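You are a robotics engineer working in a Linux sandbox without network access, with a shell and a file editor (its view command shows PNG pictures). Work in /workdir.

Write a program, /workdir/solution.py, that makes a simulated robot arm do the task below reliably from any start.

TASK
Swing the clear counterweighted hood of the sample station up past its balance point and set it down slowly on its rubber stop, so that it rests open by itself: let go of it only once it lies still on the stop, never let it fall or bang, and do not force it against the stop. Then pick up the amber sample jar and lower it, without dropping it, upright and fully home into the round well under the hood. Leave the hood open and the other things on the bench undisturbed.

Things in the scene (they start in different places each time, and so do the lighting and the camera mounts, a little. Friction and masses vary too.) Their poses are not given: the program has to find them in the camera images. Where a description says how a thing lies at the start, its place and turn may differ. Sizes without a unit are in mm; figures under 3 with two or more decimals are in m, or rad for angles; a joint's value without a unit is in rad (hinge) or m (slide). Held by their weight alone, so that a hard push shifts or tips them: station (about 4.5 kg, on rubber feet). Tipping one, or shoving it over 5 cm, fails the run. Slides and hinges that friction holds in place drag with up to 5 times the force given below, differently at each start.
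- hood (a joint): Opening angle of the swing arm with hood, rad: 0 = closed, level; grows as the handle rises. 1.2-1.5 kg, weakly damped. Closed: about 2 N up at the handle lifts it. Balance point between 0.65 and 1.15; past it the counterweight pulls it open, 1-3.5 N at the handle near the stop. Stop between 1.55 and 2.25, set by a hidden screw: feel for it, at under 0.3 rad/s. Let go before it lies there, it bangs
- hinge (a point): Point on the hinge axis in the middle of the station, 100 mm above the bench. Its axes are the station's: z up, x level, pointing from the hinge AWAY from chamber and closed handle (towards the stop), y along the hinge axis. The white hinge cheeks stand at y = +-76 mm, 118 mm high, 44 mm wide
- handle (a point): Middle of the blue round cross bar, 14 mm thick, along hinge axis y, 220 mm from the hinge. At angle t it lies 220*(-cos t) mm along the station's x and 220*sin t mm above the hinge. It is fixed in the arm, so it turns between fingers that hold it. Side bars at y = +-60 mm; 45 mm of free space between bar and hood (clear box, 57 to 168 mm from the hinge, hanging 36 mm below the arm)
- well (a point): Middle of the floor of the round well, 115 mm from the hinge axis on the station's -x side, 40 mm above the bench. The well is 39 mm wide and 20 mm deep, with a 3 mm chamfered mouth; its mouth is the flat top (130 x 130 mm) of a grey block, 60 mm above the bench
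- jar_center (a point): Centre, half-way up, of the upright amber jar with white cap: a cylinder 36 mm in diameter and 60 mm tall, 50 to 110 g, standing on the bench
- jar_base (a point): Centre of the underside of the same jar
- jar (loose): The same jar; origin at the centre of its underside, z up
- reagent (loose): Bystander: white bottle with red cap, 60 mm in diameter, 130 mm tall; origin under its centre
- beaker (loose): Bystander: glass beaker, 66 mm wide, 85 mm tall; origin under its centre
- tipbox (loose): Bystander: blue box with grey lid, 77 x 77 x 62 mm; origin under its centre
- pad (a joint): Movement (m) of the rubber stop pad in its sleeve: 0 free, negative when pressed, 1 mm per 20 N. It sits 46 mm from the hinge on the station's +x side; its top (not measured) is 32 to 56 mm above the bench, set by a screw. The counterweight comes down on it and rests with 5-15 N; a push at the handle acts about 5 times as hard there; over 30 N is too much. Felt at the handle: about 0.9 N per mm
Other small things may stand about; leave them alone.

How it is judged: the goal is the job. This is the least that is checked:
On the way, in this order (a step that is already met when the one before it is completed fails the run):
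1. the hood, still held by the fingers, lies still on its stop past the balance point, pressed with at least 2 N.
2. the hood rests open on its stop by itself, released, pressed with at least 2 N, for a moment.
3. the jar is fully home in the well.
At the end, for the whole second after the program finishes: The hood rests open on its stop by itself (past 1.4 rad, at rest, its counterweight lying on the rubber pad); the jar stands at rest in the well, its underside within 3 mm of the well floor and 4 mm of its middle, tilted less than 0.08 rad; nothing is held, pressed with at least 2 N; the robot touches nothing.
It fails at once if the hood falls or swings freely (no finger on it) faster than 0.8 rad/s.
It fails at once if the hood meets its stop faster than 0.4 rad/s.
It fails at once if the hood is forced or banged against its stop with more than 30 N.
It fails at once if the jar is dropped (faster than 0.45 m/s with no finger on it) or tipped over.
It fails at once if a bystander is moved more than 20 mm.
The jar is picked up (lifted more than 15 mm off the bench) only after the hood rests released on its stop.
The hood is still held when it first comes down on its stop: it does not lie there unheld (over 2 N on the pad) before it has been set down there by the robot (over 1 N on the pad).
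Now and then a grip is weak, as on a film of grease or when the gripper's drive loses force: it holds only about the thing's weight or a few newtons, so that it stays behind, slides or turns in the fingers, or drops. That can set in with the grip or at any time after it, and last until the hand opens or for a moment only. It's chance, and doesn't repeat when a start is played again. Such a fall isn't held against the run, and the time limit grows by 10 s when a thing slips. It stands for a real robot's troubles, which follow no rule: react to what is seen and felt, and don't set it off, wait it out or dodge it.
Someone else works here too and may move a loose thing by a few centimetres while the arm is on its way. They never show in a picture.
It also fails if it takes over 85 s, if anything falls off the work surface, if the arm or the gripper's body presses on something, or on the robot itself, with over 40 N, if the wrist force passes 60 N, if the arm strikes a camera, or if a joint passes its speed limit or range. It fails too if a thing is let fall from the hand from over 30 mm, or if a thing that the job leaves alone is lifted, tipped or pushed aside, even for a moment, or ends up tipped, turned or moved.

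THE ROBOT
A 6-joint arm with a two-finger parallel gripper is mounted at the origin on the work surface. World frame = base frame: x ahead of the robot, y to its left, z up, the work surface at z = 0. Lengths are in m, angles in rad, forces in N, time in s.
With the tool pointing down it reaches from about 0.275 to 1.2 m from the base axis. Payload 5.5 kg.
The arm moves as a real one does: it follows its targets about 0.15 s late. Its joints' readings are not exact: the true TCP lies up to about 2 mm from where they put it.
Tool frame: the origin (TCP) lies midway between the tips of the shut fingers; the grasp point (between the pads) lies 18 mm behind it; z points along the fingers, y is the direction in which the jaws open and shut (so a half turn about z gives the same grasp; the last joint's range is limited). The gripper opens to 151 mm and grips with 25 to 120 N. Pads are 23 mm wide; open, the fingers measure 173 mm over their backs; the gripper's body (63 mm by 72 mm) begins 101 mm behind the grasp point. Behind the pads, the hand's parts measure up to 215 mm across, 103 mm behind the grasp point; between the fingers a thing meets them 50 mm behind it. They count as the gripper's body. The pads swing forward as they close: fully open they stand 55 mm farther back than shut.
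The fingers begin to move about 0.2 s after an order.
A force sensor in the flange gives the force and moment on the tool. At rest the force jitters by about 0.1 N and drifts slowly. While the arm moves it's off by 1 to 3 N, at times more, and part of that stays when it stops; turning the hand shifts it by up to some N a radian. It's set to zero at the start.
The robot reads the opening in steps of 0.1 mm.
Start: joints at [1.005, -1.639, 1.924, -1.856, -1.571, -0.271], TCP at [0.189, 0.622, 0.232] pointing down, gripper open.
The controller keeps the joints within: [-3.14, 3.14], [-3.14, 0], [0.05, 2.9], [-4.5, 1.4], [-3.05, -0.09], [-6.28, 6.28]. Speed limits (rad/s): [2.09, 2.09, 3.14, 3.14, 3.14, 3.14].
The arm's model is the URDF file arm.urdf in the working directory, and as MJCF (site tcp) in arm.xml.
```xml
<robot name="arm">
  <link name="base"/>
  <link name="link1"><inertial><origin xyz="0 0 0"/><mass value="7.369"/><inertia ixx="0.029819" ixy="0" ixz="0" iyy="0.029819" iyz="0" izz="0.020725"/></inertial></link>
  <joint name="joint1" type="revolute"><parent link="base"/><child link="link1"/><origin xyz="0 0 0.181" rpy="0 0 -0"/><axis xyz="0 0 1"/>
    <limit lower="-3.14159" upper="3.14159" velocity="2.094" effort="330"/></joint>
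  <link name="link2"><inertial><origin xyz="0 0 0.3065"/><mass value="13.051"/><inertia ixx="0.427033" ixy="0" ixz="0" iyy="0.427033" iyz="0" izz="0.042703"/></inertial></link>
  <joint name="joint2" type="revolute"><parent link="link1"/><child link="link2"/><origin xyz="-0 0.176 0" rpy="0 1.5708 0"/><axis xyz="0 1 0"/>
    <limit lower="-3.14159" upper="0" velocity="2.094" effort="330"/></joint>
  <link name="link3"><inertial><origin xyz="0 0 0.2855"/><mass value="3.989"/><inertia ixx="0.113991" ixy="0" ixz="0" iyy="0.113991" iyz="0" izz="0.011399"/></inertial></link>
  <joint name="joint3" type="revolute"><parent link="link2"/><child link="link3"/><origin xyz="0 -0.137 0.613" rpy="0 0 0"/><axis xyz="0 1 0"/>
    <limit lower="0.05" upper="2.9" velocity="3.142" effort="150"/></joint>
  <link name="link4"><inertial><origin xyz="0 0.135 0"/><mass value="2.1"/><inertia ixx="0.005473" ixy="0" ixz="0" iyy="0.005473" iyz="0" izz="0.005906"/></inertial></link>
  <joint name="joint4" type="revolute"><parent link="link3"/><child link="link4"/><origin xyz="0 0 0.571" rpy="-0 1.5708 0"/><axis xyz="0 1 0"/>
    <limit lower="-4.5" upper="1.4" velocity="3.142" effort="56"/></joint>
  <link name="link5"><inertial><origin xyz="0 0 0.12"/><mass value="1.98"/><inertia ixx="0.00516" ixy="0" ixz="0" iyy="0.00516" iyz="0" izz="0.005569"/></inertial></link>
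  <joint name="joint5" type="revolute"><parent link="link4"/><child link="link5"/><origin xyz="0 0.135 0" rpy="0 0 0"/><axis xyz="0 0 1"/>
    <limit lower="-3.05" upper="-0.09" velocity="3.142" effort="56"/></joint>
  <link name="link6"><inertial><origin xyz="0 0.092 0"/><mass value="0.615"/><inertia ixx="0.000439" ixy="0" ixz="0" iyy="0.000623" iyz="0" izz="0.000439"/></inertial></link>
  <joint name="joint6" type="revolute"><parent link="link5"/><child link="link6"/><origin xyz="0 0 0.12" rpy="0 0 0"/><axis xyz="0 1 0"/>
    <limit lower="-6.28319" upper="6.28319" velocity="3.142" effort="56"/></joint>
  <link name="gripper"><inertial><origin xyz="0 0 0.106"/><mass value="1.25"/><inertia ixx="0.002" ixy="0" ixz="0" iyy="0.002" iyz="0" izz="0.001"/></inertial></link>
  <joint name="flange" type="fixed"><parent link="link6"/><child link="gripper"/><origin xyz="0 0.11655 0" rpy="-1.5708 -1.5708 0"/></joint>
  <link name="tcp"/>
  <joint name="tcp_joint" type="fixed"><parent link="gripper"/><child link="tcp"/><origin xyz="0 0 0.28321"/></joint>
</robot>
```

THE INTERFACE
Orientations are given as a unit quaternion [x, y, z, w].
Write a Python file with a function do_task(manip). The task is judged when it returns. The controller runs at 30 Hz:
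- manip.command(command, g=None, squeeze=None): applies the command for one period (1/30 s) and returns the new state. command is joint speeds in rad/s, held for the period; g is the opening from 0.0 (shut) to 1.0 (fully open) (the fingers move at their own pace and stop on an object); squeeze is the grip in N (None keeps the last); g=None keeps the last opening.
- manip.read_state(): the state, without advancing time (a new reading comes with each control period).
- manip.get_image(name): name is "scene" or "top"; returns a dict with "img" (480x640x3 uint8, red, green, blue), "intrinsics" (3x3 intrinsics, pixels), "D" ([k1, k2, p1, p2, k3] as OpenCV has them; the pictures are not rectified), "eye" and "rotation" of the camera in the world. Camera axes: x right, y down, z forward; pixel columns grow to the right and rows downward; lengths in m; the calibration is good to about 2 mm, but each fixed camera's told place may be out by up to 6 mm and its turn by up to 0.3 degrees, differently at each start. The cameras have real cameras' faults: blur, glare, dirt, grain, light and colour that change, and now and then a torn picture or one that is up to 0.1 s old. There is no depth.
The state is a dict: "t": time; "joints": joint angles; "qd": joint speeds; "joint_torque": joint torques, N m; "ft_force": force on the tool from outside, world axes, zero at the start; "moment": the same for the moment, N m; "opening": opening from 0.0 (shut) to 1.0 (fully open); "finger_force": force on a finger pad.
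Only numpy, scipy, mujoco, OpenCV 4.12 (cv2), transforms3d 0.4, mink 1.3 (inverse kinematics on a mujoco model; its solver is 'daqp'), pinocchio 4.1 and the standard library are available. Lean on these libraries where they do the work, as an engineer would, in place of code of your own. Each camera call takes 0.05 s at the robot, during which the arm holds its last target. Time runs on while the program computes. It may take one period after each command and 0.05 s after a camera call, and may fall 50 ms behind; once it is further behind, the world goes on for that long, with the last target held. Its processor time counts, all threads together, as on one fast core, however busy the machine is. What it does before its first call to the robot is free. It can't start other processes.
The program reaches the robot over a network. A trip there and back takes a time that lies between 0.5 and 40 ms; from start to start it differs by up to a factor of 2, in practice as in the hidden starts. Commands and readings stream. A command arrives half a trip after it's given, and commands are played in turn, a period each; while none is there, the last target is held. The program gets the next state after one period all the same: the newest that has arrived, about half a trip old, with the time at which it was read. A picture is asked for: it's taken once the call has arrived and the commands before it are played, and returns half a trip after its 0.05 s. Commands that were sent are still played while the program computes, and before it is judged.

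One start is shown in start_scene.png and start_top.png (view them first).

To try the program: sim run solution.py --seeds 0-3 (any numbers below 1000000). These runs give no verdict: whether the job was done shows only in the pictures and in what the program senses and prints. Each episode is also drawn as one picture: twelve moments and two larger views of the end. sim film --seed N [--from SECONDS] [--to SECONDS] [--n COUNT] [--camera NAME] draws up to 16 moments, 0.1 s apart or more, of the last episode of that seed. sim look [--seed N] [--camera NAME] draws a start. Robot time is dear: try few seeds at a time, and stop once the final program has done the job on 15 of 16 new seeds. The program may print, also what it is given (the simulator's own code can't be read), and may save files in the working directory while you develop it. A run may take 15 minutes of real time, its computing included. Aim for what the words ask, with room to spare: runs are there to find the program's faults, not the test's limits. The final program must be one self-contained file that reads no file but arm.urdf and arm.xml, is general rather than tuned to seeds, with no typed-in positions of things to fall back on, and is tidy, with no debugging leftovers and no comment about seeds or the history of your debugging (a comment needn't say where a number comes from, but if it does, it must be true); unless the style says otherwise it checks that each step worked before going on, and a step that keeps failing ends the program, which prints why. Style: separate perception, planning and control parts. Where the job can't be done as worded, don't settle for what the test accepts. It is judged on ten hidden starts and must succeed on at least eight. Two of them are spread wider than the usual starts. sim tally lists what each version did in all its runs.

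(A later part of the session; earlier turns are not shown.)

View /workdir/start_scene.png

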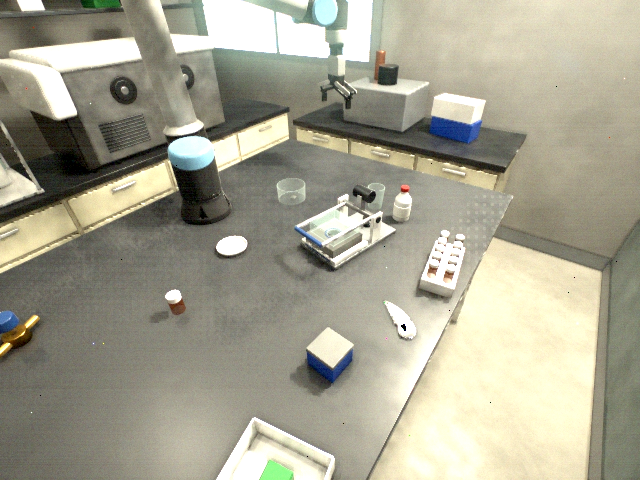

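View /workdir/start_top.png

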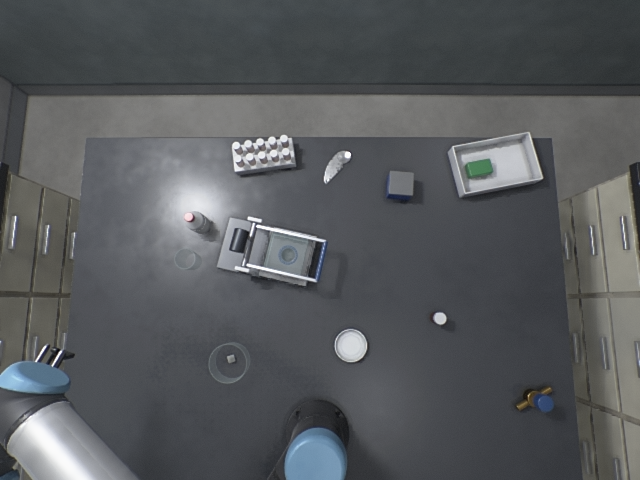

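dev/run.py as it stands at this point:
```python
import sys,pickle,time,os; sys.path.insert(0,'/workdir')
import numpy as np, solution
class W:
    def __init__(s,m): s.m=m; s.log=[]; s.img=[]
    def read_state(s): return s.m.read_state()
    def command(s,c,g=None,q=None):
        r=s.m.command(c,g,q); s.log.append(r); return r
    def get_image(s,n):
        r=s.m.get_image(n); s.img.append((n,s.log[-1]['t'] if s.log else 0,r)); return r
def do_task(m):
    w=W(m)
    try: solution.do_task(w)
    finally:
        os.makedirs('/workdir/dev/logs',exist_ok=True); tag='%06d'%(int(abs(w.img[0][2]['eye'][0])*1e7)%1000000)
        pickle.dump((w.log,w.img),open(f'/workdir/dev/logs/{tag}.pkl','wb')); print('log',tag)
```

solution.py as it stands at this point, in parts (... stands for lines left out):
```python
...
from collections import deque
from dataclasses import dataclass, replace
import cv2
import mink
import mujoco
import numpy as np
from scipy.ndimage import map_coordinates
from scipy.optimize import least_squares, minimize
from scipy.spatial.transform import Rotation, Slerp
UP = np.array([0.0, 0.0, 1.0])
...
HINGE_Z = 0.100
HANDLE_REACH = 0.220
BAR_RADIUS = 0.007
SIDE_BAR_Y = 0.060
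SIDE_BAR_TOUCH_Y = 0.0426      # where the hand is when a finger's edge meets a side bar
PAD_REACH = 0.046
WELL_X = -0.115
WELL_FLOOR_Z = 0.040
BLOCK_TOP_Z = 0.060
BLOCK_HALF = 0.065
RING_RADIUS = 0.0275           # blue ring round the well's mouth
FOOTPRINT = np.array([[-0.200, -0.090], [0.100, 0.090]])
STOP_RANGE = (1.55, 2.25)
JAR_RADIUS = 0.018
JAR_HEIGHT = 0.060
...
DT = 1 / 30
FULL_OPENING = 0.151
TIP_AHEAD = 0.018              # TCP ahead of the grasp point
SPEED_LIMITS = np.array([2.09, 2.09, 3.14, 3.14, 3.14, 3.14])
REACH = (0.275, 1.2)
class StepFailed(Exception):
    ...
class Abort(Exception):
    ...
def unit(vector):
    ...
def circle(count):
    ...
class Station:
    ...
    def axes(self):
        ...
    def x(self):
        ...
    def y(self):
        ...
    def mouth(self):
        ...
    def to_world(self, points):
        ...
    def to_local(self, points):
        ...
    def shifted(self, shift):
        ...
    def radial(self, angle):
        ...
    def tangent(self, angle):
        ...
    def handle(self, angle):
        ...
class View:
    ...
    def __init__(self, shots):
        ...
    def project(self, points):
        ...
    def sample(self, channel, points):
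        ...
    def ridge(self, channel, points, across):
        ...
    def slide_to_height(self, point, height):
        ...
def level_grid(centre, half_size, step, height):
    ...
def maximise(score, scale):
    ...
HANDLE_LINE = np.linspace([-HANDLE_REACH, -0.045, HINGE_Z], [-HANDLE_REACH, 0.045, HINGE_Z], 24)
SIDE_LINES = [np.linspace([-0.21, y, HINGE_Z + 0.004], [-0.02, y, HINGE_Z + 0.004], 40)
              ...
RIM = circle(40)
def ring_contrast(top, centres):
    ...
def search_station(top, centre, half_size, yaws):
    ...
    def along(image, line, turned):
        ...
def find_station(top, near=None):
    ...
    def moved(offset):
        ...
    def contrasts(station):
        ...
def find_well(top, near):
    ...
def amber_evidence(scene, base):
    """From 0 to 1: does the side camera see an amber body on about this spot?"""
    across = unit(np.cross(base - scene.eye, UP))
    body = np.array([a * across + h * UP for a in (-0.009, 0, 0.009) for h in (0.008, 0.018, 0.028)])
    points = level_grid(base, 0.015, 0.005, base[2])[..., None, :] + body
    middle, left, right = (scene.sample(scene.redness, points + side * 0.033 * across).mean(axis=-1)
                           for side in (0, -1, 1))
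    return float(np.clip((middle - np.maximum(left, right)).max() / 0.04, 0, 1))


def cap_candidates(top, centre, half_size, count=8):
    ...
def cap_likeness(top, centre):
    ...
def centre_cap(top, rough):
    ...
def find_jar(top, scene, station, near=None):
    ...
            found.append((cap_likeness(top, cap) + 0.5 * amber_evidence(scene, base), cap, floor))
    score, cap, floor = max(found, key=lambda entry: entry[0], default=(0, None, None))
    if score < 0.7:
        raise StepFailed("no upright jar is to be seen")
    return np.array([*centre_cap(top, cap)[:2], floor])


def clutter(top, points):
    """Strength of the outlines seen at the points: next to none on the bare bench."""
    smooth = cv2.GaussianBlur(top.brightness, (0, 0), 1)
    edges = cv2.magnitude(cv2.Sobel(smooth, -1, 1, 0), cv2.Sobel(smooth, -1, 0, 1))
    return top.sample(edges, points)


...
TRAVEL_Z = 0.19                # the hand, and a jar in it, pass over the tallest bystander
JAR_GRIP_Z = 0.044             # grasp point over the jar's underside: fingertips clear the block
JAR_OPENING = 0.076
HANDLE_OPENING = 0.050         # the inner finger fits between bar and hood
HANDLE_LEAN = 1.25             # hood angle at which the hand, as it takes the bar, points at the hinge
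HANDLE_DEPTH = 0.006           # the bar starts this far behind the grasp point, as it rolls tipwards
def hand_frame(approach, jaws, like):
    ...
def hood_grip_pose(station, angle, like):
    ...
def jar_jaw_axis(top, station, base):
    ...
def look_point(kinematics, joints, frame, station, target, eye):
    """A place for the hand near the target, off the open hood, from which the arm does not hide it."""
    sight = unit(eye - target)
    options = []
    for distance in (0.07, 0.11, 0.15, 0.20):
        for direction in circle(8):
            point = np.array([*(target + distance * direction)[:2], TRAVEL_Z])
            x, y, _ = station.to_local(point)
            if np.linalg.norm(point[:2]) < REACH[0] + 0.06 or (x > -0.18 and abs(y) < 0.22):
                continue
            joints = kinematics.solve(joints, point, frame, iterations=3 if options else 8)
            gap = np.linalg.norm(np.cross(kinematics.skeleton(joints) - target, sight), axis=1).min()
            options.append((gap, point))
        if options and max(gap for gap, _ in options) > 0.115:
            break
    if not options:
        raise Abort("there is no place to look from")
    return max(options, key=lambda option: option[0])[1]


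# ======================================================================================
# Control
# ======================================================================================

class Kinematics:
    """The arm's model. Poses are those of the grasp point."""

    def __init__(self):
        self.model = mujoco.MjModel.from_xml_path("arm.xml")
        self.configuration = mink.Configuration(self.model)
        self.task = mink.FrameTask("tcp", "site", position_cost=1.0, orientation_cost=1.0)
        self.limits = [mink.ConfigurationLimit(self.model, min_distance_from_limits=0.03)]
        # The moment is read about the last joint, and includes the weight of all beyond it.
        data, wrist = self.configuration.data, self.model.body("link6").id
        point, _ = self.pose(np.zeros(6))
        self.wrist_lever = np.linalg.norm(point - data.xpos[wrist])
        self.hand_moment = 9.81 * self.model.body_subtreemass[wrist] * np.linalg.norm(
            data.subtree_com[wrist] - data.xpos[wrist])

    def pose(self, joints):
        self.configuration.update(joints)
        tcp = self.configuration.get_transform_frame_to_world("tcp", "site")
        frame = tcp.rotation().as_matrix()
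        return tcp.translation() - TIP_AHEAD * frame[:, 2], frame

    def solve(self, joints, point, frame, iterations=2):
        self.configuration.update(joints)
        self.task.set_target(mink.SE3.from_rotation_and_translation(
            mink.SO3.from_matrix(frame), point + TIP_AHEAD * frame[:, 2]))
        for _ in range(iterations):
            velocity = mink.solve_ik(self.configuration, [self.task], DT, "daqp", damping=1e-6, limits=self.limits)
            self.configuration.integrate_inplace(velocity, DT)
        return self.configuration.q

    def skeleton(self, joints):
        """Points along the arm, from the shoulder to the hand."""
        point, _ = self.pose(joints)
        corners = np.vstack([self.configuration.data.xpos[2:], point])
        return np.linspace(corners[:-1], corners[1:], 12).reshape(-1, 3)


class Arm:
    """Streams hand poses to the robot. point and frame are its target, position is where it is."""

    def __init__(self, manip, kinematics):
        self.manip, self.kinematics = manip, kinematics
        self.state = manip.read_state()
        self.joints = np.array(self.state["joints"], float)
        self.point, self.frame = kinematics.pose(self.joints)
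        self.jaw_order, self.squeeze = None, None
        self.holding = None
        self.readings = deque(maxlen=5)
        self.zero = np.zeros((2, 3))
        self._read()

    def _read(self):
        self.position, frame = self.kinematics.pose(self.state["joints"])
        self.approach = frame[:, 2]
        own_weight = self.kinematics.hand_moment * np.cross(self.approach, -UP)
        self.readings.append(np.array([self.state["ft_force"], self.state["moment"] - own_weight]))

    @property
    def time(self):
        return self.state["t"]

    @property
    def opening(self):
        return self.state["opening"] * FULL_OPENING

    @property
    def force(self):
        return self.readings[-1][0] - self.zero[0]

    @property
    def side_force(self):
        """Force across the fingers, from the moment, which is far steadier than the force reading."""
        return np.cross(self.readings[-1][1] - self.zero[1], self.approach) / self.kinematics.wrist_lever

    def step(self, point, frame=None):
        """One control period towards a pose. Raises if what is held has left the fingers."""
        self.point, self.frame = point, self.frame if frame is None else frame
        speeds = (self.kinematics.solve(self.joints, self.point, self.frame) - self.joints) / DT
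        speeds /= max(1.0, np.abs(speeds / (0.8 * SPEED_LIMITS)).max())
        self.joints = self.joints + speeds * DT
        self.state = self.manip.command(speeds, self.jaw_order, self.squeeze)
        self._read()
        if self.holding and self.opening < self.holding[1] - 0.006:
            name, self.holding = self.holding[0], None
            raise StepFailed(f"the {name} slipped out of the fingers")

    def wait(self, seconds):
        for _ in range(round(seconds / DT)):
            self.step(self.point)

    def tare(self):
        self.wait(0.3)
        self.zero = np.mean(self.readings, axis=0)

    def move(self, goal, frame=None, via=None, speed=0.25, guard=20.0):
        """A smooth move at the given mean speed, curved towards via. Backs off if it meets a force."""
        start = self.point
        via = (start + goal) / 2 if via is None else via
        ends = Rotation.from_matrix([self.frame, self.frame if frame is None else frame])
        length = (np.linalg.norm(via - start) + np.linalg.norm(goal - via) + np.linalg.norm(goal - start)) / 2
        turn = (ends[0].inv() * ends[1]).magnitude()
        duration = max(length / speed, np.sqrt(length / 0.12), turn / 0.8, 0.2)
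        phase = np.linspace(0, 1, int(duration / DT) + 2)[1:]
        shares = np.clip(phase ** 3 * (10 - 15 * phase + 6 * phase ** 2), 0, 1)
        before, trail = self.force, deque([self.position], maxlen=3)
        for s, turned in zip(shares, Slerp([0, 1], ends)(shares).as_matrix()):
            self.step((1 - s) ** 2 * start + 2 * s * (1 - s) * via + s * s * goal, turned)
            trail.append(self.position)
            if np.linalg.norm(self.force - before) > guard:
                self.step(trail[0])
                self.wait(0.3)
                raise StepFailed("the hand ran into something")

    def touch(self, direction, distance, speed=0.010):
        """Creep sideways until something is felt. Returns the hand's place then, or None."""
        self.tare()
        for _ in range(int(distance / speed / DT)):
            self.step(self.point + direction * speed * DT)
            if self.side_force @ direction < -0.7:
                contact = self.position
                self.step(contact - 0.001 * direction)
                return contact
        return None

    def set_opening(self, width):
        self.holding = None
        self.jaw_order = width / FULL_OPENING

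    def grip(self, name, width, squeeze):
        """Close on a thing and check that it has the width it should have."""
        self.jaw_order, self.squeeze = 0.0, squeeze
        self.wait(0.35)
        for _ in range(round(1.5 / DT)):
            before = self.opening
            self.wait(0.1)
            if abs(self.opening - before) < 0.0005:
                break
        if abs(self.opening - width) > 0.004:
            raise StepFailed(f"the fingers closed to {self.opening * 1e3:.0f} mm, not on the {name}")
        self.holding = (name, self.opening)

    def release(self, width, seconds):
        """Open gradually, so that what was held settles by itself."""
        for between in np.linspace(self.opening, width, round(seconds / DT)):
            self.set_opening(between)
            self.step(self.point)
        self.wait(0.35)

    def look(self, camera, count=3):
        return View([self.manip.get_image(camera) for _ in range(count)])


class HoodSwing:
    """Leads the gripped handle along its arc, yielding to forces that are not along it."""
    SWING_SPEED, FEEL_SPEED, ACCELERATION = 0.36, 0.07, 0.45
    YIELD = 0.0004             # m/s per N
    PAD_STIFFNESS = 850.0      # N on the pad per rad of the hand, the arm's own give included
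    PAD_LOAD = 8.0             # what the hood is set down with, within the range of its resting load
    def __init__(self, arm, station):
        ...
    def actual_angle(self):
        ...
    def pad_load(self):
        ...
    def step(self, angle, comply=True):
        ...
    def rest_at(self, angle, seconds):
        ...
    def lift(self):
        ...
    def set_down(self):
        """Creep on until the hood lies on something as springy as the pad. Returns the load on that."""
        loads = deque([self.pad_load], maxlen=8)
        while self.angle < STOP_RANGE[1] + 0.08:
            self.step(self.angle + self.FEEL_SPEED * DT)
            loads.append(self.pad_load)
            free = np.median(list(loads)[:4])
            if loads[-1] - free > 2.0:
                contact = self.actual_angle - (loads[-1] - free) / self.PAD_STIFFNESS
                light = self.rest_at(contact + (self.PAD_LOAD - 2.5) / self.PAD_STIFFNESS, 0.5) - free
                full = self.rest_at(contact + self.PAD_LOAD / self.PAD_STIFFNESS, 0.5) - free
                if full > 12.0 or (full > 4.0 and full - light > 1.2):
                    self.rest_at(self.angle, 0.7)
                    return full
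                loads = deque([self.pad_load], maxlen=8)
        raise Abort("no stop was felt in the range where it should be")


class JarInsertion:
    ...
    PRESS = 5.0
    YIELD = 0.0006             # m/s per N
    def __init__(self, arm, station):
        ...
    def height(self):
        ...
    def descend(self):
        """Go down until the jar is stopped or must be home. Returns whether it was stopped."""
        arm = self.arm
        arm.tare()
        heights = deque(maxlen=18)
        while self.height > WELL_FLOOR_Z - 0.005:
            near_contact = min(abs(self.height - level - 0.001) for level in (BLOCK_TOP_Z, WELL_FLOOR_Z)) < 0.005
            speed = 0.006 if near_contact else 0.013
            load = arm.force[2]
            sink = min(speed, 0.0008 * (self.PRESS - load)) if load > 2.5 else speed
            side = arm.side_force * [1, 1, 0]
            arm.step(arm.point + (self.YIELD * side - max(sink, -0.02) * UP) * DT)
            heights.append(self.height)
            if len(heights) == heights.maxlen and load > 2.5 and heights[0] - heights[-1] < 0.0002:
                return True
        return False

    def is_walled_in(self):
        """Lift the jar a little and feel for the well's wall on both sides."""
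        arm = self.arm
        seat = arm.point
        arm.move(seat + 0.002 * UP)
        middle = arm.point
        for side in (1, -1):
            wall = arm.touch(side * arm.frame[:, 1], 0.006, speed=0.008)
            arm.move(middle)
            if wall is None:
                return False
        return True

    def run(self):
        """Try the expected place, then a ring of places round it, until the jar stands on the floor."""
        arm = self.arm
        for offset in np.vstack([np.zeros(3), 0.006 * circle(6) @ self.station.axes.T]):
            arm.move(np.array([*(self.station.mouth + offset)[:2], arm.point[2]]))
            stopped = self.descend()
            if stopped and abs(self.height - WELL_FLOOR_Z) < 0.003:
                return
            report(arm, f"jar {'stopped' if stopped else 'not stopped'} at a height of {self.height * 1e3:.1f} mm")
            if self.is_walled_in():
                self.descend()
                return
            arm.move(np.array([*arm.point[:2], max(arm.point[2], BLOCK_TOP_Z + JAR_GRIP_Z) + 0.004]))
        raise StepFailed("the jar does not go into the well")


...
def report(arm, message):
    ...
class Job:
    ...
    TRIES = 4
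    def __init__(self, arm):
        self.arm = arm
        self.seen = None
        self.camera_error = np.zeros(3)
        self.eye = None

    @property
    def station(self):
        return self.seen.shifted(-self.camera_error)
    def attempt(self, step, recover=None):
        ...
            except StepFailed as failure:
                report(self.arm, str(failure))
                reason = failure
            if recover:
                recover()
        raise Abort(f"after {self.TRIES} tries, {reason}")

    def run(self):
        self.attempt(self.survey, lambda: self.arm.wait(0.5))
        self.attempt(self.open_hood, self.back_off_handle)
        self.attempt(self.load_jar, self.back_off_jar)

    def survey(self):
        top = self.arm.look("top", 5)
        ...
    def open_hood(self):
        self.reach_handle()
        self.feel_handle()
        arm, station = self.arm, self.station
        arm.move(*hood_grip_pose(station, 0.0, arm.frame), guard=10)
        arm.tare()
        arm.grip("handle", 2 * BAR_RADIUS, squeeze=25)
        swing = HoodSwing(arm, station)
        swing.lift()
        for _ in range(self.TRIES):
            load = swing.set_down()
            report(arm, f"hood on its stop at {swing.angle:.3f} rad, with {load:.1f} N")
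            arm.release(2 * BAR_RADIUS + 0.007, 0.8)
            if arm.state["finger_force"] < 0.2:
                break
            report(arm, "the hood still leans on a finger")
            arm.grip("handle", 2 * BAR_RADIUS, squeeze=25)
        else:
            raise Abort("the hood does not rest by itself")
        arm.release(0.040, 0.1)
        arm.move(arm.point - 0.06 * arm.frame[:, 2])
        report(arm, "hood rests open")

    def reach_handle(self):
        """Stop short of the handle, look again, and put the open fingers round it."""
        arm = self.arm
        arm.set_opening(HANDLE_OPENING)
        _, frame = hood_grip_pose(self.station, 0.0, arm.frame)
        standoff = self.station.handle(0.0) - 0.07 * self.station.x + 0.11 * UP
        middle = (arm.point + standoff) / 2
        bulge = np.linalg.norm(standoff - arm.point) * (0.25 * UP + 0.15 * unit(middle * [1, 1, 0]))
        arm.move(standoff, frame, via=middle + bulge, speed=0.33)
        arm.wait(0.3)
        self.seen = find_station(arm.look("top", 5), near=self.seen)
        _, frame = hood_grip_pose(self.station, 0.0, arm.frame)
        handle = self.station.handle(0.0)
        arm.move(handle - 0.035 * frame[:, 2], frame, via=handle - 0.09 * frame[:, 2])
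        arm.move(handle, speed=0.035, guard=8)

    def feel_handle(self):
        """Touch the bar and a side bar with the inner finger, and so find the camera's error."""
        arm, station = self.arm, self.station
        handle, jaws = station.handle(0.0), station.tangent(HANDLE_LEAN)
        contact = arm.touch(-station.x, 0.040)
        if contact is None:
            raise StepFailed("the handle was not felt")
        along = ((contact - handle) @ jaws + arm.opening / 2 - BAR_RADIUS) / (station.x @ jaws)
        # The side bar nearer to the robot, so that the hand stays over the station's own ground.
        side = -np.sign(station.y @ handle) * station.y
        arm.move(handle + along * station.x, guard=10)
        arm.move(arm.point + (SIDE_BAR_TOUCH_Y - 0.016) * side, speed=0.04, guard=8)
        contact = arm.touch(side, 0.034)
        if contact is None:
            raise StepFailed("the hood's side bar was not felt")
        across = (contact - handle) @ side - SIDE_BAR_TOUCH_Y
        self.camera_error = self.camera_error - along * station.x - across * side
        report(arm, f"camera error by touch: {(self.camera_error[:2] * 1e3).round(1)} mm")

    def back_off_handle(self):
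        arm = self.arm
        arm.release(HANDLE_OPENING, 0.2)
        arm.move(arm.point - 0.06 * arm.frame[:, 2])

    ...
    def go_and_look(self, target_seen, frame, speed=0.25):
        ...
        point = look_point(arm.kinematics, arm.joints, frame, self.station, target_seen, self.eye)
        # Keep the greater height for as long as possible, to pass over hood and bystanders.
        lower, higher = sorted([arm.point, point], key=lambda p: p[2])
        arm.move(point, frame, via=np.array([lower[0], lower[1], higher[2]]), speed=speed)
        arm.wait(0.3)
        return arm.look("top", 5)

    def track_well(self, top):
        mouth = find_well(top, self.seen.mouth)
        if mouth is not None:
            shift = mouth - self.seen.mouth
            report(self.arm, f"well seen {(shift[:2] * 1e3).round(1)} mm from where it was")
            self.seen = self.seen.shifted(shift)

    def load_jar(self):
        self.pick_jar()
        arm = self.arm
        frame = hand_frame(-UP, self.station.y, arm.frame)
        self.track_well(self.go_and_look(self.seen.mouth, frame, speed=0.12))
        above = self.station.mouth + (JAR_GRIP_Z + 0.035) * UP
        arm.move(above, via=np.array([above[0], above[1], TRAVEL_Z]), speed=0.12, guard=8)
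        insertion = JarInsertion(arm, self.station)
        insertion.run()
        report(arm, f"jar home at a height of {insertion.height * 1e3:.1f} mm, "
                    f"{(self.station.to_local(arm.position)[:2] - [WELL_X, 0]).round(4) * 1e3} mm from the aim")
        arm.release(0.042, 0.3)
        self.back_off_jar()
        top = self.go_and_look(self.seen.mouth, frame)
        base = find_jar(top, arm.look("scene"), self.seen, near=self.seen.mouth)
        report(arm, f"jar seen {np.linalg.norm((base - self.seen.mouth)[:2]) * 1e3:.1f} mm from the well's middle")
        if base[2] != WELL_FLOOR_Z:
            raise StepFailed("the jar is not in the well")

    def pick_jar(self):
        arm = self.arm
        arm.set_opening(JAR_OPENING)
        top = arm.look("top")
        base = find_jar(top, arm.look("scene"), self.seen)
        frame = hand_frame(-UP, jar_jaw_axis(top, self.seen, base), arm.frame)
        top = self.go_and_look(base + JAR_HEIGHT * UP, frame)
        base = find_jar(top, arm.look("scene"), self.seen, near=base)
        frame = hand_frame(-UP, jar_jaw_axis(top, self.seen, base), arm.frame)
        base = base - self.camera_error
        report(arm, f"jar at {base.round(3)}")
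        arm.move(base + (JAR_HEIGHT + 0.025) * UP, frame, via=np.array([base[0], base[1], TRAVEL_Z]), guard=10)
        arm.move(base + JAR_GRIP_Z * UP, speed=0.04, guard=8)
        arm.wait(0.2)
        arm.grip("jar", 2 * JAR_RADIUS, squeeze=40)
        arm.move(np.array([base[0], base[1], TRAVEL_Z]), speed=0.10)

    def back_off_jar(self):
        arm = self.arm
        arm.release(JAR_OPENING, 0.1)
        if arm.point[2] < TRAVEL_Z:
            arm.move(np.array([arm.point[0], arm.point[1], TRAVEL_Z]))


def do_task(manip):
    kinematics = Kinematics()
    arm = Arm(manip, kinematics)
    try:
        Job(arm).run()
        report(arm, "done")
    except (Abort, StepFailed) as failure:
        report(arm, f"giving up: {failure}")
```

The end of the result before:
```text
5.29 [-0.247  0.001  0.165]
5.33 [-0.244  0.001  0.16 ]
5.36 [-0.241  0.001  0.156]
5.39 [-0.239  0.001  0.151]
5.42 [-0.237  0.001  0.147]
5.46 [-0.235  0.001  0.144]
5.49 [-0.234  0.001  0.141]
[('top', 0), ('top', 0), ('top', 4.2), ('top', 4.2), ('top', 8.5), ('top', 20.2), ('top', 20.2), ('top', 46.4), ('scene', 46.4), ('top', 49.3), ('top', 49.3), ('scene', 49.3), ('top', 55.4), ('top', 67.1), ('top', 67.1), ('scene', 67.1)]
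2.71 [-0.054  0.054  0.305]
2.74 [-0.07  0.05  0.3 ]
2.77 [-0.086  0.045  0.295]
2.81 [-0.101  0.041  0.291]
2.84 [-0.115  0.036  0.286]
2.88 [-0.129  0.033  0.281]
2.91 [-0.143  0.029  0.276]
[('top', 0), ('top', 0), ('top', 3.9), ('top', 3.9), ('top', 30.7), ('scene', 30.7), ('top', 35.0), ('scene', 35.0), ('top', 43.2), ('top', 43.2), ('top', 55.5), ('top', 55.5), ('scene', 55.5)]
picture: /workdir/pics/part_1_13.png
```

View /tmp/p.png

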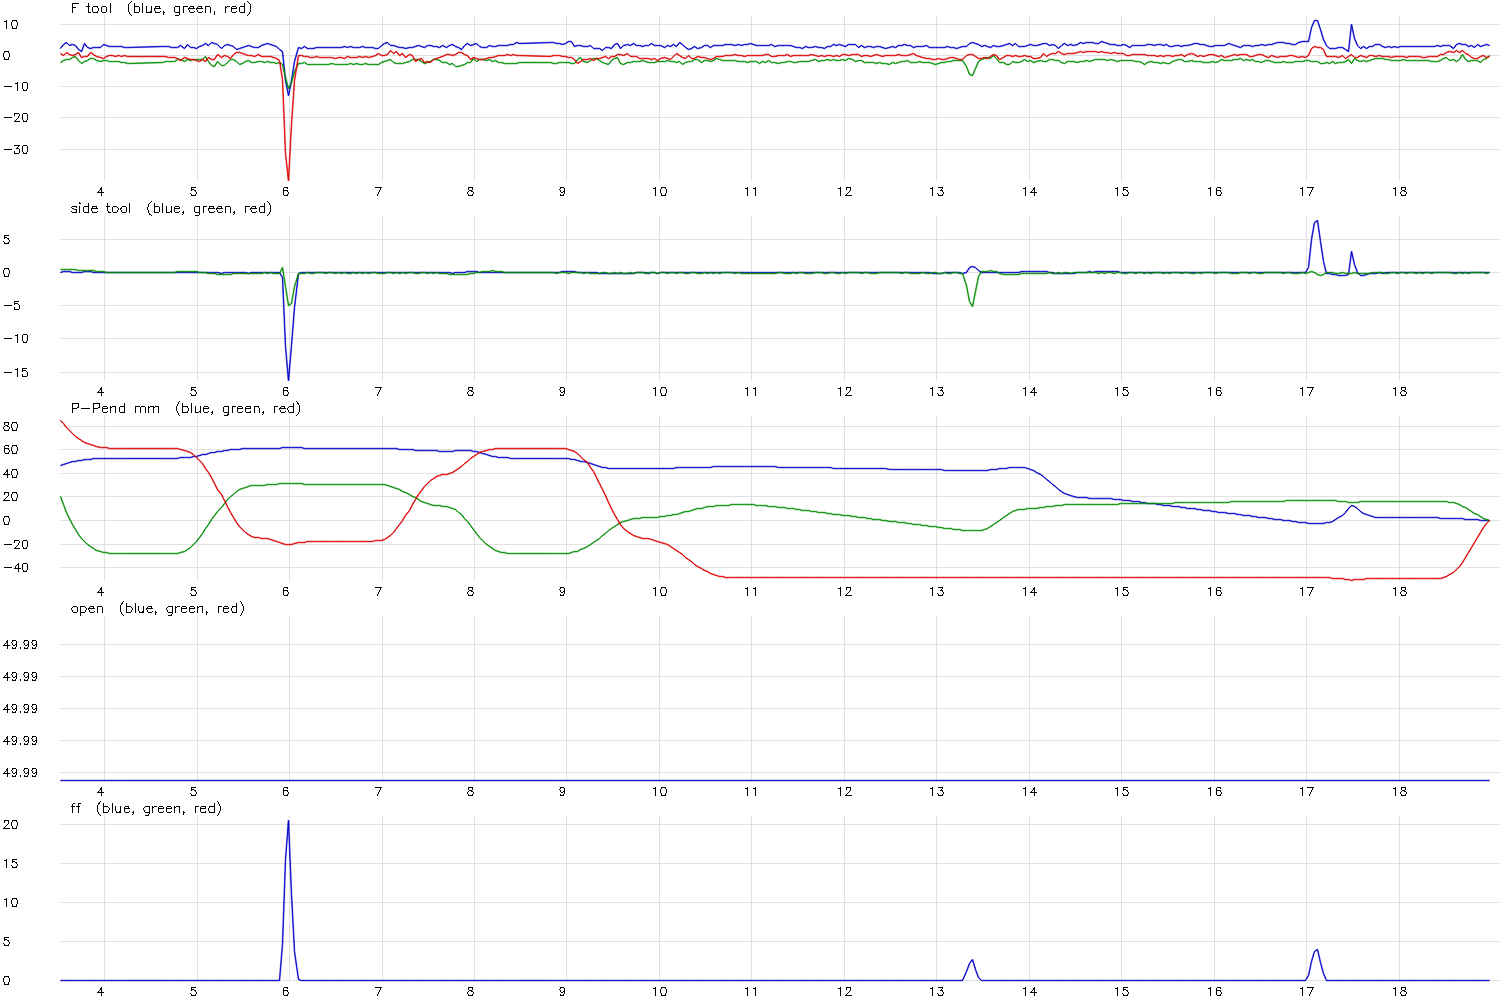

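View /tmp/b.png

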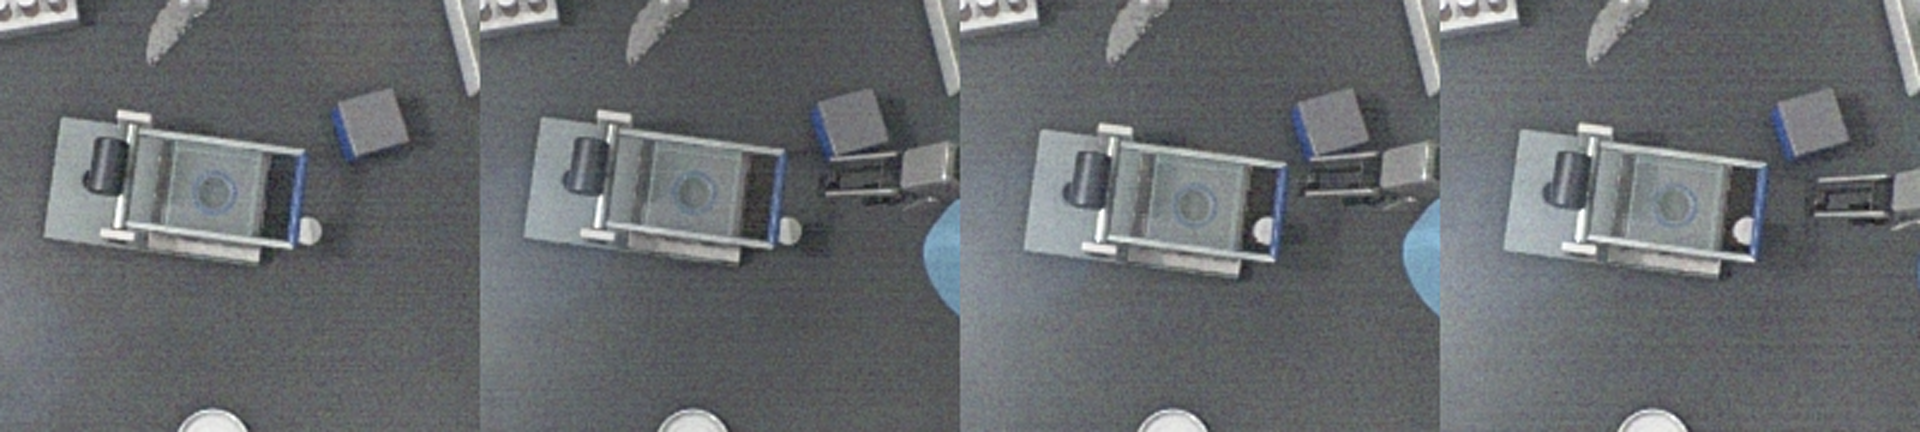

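```bash
cd /workdir; python - <<'E'
s=open('solution.py').read()
def rep(a,b):
    global s
    assert s.count(a)==1,a
    s=s.replace(a,b)
def between(a,b,new):
    global s
    i=s.index(a); j=s.index(b,i); s=s[:i]+new+s[j:]

rep('''    across = unit(np.cross(base - scene.eye, UP))
    body = np.array([a * across + h * UP for a in (-0.009, 0, 0.009) for h in (0.008, 0.018, 0.028)])
    points = level_grid(base, 0.015, 0.005, base[2])[..., None, :] + body
''','''    across = unit(np.cross(base - scene.eye, UP))
    body = np.array([a * across + h * UP for a in (-0.009, 0, 0.009) for h in (0.014, 0.021, 0.028)])
    points = level_grid(base, 0.015, 0.005, base[2])[..., None, :] + body
''')
rep('''def clutter(top, points):''','''def jar_has_moved(earlier, now, base):
    """Compare two side views: is what stood at base now clearly better matched somewhere else?"""
    across = unit(np.cross(base - now.eye, UP))
    patch = np.array([a * across + h * UP for a in np.arange(-0.027, 0.028, 0.003)
                      for h in np.arange(-0.015, 0.07, 0.004)])
    places = level_grid(base, 0.06, 0.004, base[2]).reshape(-1, 3)

    def looks(view, points):
        channels = [weight * view.sample(channel, points)
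                    for channel, weight in ((view.brightness, 1), (view.redness, 2))]
        values = np.concatenate([c - c.mean(axis=-1, keepdims=True) for c in channels], axis=-1)
        return values / (np.linalg.norm(values, axis=-1, keepdims=True) + 1e-6)

    match = looks(now, places[:, None] + patch) @ looks(earlier, base + patch)
    stayed = np.linalg.norm(places - base, axis=1) < 0.005
    return match.max() > max(match[stayed].max() + 0.05, 0.5)


def clutter(top, points):''')

between('    def move(self, goal','    def set_opening','''    def follow(self, points, frames, guard):
        """Run through the poses, one a period. Backs off and raises if that meets a force."""
        before, trail = np.median(self.readings, axis=0)[0], deque([self.position], maxlen=3)
        for point, frame in zip(points, frames):
            self.step(point, frame)
            trail.append(self.position)
            if np.linalg.norm(self.readings[-1][0] - before) > guard:
                self.step(trail[0])
                self.wait(0.3)
                raise StepFailed("the hand ran into something")

    def move(self, goal, frame=None, via=None, speed=0.25, guard=20.0):
        """A smooth move at the given mean speed, curved towards via."""
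        start = self.point
        via = (start + goal) / 2 if via is None else via
        ends = Rotation.from_matrix([self.frame, self.frame if frame is None else frame])
        length = (np.linalg.norm(via - start) + np.linalg.norm(goal - via) + np.linalg.norm(goal - start)) / 2
        turn = (ends[0].inv() * ends[1]).magnitude()
        duration = max(length / speed, np.sqrt(length / 0.12), turn / 0.8, 0.2)
        phase = np.linspace(0, 1, int(duration / DT) + 2)[1:, None]
        s = np.clip(phase ** 3 * (10 - 15 * phase + 6 * phase ** 2), 0, 1)
        points = (1 - s) ** 2 * start + 2 * s * (1 - s) * via + s * s * goal
        self.follow(points, Slerp([0, 1], ends)(s[:, 0]).as_matrix(), guard)

    def creep(self, goal, speed=0.025):
        """A straight move close to things, slow enough to stop gently if one is in the way."""
        count = int(np.linalg.norm(goal - self.point) / speed / DT) + 1
        self.follow(np.linspace(self.point, goal, count + 1)[1:], [self.frame] * count, guard=6.0)

    def touch(self, direction, distance, speed=0.010):
        """Move sideways until something is felt. Returns the hand's place then, or None."""
        self.tare()
        for _ in range(int(distance / speed / DT)):
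            self.step(self.point + direction * speed * DT)
            if self.side_force @ direction < -0.7:
                contact = self.position
                self.step(contact - 0.001 * direction)
                self.wait(0.25)
                return contact
        return None

''')
rep("PAD_LOAD = 8.0             # what the hood is set down with, within the range of its resting load",
    "PAD_LOAD = 9.5             # what the hood is set down with: about the middle of its resting loads")
rep("if full > 12.0 or (full > 4.0 and full - light > 1.2):","if full > 13.0 or (full > 4.0 and full - light > 1.2):")

between('    def run(self):\n        """Try the expected place','# =====','''    def run(self, search):
        """Seat the jar at the expected place or, with search, at one of a ring of places round it."""
        arm = self.arm
        ring = 0.006 * circle(6) @ self.station.axes.T
        for offset in ring if search else [np.zeros(3)]:
            arm.move(np.array([*(self.station.mouth + offset)[:2], arm.point[2]]))
            stopped = self.descend()
            if stopped and abs(self.height - WELL_FLOOR_Z) < 0.003:
                return
            report(arm, f"jar {'stopped' if stopped else 'not stopped'} at a height of {self.height * 1e3:.1f} mm")
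            if self.is_walled_in():
                self.descend()
                return
            arm.move(np.array([*arm.point[:2], max(arm.point[2], BLOCK_TOP_Z + JAR_GRIP_Z) + 0.004]))
        raise StepFailed("the jar does not go into the well")


''')

rep('''        self.eye = None

''','''        self.eye = None
        self.jar_hint = None
        self.missed_aim = None

''')
rep('''        self.reach_handle()
        self.feel_handle()
        arm, station = self.arm, self.station
        arm.move(*hood_grip_pose(station, 0.0, arm.frame), guard=10)
''','''        arm = self.arm
        self.reach_handle()
        error = self.feel_handle()
        arm.move(*hood_grip_pose(self.seen.shifted(-error), 0.0, arm.frame), guard=10)
        self.check_station_stayed()
        self.camera_error = error
        report(arm, f"camera error by touch: {(error[:2] * 1e3).round(1)} mm")
''')
rep("swing = HoodSwing(arm, station)","swing = HoodSwing(arm, self.station)")
rep("via=middle + bulge, speed=0.33)","via=middle + bulge, speed=0.30)")
rep('''        arm.move(handle - 0.035 * frame[:, 2], frame, via=handle - 0.09 * frame[:, 2])
        arm.move(handle, speed=0.035, guard=8)
''','''        arm.move(handle - 0.040 * frame[:, 2], frame, via=handle - 0.09 * frame[:, 2])
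        arm.wait(0.2)
        self.check_station_stayed()
        arm.creep(handle)

    def check_station_stayed(self):
        mouth = find_well(self.arm.look("top"), self.seen.mouth)
        if mouth is not None and np.linalg.norm(mouth - self.seen.mouth) > 0.006:
            self.seen = self.seen.shifted(mouth - self.seen.mouth)
            raise StepFailed("the station has been moved")
''')
rep('''inner finger, and so find the camera's error."""''','''inner finger. Returns the top camera's error."""''')
rep("arm.move(arm.point + (SIDE_BAR_TOUCH_Y - 0.016) * side, speed=0.04, guard=8)","arm.creep(arm.point + (SIDE_BAR_TOUCH_Y - 0.016) * side, speed=0.03)")
rep('''        self.camera_error = self.camera_error - along * station.x - across * side
        report(arm, f"camera error by touch: {(self.camera_error[:2] * 1e3).round(1)} mm")
''','''        return self.camera_error - along * station.x - across * side
''')
rep('''        arm.release(HANDLE_OPENING, 0.2)
        arm.move(arm.point - 0.06 * arm.frame[:, 2])
''','''        if arm.opening < HANDLE_OPENING - 0.005:
            arm.release(HANDLE_OPENING, 0.2)
        if arm.point[2] < TRAVEL_Z:
            arm.move(arm.point - 0.05 * arm.frame[:, 2])
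''')
between('    def track_well','def do_task','''    def load_jar(self):
        if not self.arm.holding:
            self.pick_jar()
        self.seat_jar()
        self.check_jar_in_well()

    def locate_jar(self):
        """Find the jar from close by. Returns where it is seen, and the two views that show it."""
        arm = self.arm
        if self.jar_hint is None:
            self.jar_hint = self.seen.mouth
            self.jar_hint = find_jar(arm.look("top"), arm.look("scene"), self.seen)
        hint, self.jar_hint = self.jar_hint, None
        top = self.go_and_look(hint + JAR_HEIGHT * UP, hand_frame(-UP, self.station.y, arm.frame))
        scene = arm.look("scene")
        self.track_well(top)
        self.jar_hint = find_jar(top, scene, self.seen, near=hint)
        return self.jar_hint, top, scene

    def pick_jar(self):
        arm = self.arm
        arm.set_opening(JAR_OPENING)
        seen, top, scene = self.locate_jar()
        frame = hand_frame(-UP, jar_jaw_axis(top, self.seen, seen), arm.frame)
        base = seen - self.camera_error
        report(arm, f"jar at {base.round(3)}")
        overhead = np.array([base[0], base[1], TRAVEL_Z])
        arm.move(base + (JAR_HEIGHT + 0.045) * UP, frame, via=overhead, guard=10)
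        arm.wait(0.2)
        if jar_has_moved(scene, arm.look("scene"), base):
            raise StepFailed("the jar has been moved")
        arm.move(base + (JAR_HEIGHT + 0.015) * UP, guard=10)
        arm.creep(base + JAR_GRIP_Z * UP)
        arm.wait(0.1)
        arm.grip("jar", 2 * JAR_RADIUS, squeeze=40)
        self.jar_hint, self.missed_aim = None, None
        arm.move(overhead, speed=0.10)

    def track_well(self, top):
        mouth = find_well(top, self.seen.mouth)
        if mouth is not None:
            self.seen = self.seen.shifted(mouth - self.seen.mouth)

    def seat_jar(self):
        arm = self.arm
        self.track_well(self.go_and_look(self.seen.mouth, hand_frame(-UP, self.station.y, arm.frame), speed=0.12))
        mouth = self.station.mouth
        search = self.missed_aim is not None and np.linalg.norm(mouth - self.missed_aim) < 0.003
        arm.move(mouth + (JAR_GRIP_Z + 0.035) * UP, via=np.array([mouth[0], mouth[1], TRAVEL_Z]), speed=0.12, guard=8)
        self.missed_aim = mouth
        insertion = JarInsertion(arm, self.station)
        insertion.run(search)
        report(arm, f"jar set down at a height of {insertion.height * 1e3:.1f} mm, "
                    f"{np.linalg.norm((arm.position - mouth)[:2]) * 1e3:.1f} mm from the aim")
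        arm.release(0.042, 0.3)
        self.back_off_jar()

    def check_jar_in_well(self):
        arm, mouth = self.arm, self.seen.mouth
        top, scene = self.go_and_look(mouth, arm.frame), arm.look("scene")
        try:
            base = find_jar(top, scene, self.seen, near=mouth)
        except StepFailed:
            # Glare can merge the white cap with the block; the amber body shows all the same.
            if amber_evidence(scene, self.station.to_world([WELL_X, 0, WELL_FLOOR_Z])) < 0.5:
                raise
            report(arm, "jar seen in the well from the side")
            return
        if base[2] != WELL_FLOOR_Z:
            self.jar_hint = base
            raise StepFailed("the jar is not in the well")
        report(arm, f"jar seen in the well, {np.linalg.norm((base - mouth)[:2]) * 1e3:.1f} mm from its middle")

    def back_off_jar(self):
        """Rise to travel height. If the jar is not held, it is somewhere below the hand."""
        arm = self.arm
        if not arm.holding:
            if self.jar_hint is None and arm.opening < JAR_OPENING - 0.005:
                self.jar_hint = (arm.position + self.camera_error) * [1, 1, 0]
            arm.release(JAR_OPENING, 0.1)
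        if arm.point[2] < TRAVEL_Z - 0.001:
            arm.move(np.array([arm.point[0], arm.point[1], TRAVEL_Z]), speed=0.15)


''')
open('solution.py','w').write(s)
r=open('dev/run.py').read()
r=r.replace("s.img.append((n,s.log[-1]['t'] if s.log else 0,r)); return r","t=s.log[-1]['t'] if s.log else 0\n        if sum(a==n and b==t for a,b,_ in s.img)<1: s.img.append((n,t,r))\n        return r")
open('dev/run.py','w').write(r)
E
sim run dev/run.py --seeds 11,13,9,15 2>&1
```

```text
seed 11: ran (58.09 s, 0.47 s of it while the program computed)
  peaks (forces smoothed over 0.04 s; joint_speed as a share of its limit): {'wrist_N': 9.57, 'joint_speed': 0.6}
  printed:
    [  0.0 s] station at [0.631 0.011], yaw 1.29
    [ 14.1 s] camera error by touch: [-4.7  0.4] mm
    [ 29.3 s] hood on its stop at 2.007 rad, with 9.6 N
    [ 31.6 s] hood rests open
    [ 35.1 s] jar at [ 0.444 -0.323  0.   ]
    [ 52.7 s] jar set down at a height of 40.6 mm, 0.2 mm from the aim
    [ 56.3 s] jar seen in the well, 1.7 mm from its middle
    [ 56.3 s] done
    log 951634
seed 13: ran (60.4 s, 0.54 s of it while the program computed)
  peaks (forces smoothed over 0.04 s; joint_speed as a share of its limit): {'wrist_N': 9.85, 'joint_speed': 0.57}; upsets: ['station was moved 32 mm at 5.7 s']
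  printed:
    [  0.0 s] station at [0.616 0.01 ], yaw 1.43
    [  6.0 s] the station has been moved
    [ 19.0 s] camera error by touch: [6.2 2.6] mm
    [ 34.8 s] hood on its stop at 2.044 rad, with 10.5 N
    [ 37.1 s] hood rests open
    [ 39.9 s] jar at [ 0.542 -0.228  0.   ]
    [ 55.2 s] jar set down at a height of 40.6 mm, 0.1 mm from the aim
    [ 58.6 s] jar seen in the well, 0.9 mm from its middle
    [ 58.6 s] done
    log 224891
seed 9: ran (66.15 s, 0.47 s of it while the program computed)
  peaks (forces smoothed over 0.04 s; joint_speed as a share of its limit): {'wrist_N': 8.85, 'joint_speed': 0.49}; upsets: ['station was moved 22 mm at 43.8 s']
  printed:
    [  0.0 s] station at [0.632 0.055], yaw 1.74
    [ 15.8 s] camera error by touch: [8.6 3.3] mm
    [ 27.2 s] hood on its stop at 1.735 rad, with 12.6 N
    [ 29.5 s] hood rests open
    [ 33.1 s] jar at [ 0.541 -0.429  0.   ]
    [ 48.4 s] jar stopped at a height of 60.6 mm
    [ 50.1 s] the jar does not go into the well
    [ 60.9 s] jar set down at a height of 40.6 mm, 0.2 mm from the aim
    [ 64.4 s] jar seen in the well, 1.6 mm from its middle
    [ 64.4 s] done
    log 985677
seed 15: ran (53.92 s, 0.54 s of it while the program computed)
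  peaks (forces smoothed over 0.04 s; joint_speed as a share of its limit): {'wrist_N': 9.47, 'joint_speed': 0.6}
  printed:
    [  0.0 s] station at [0.627 0.014], yaw 1.30
    [ 15.3 s] camera error by touch: [2.2 5.5] mm
    [ 28.0 s] hood on its stop at 1.829 rad, with 9.6 N
    [ 30.3 s] hood rests open
    [ 33.3 s] jar at [ 0.423 -0.213  0.   ]
    [ 48.7 s] jar set down at a height of 40.7 mm, 0.9 mm from the aim
    [ 52.2 s] jar seen in the well, 0.7 mm from its middle
    [ 52.2 s] done
    log 956205
seed 9 drawn, picture: /workdir/pics/film_32_9.png
seed 11 drawn, picture: /workdir/pics/film_32_11.png
seed 13 drawn, picture: /workdir/pics/film_32_13.png
seed 15 drawn, picture: /workdir/pics/film_32_15.png
4 run
```

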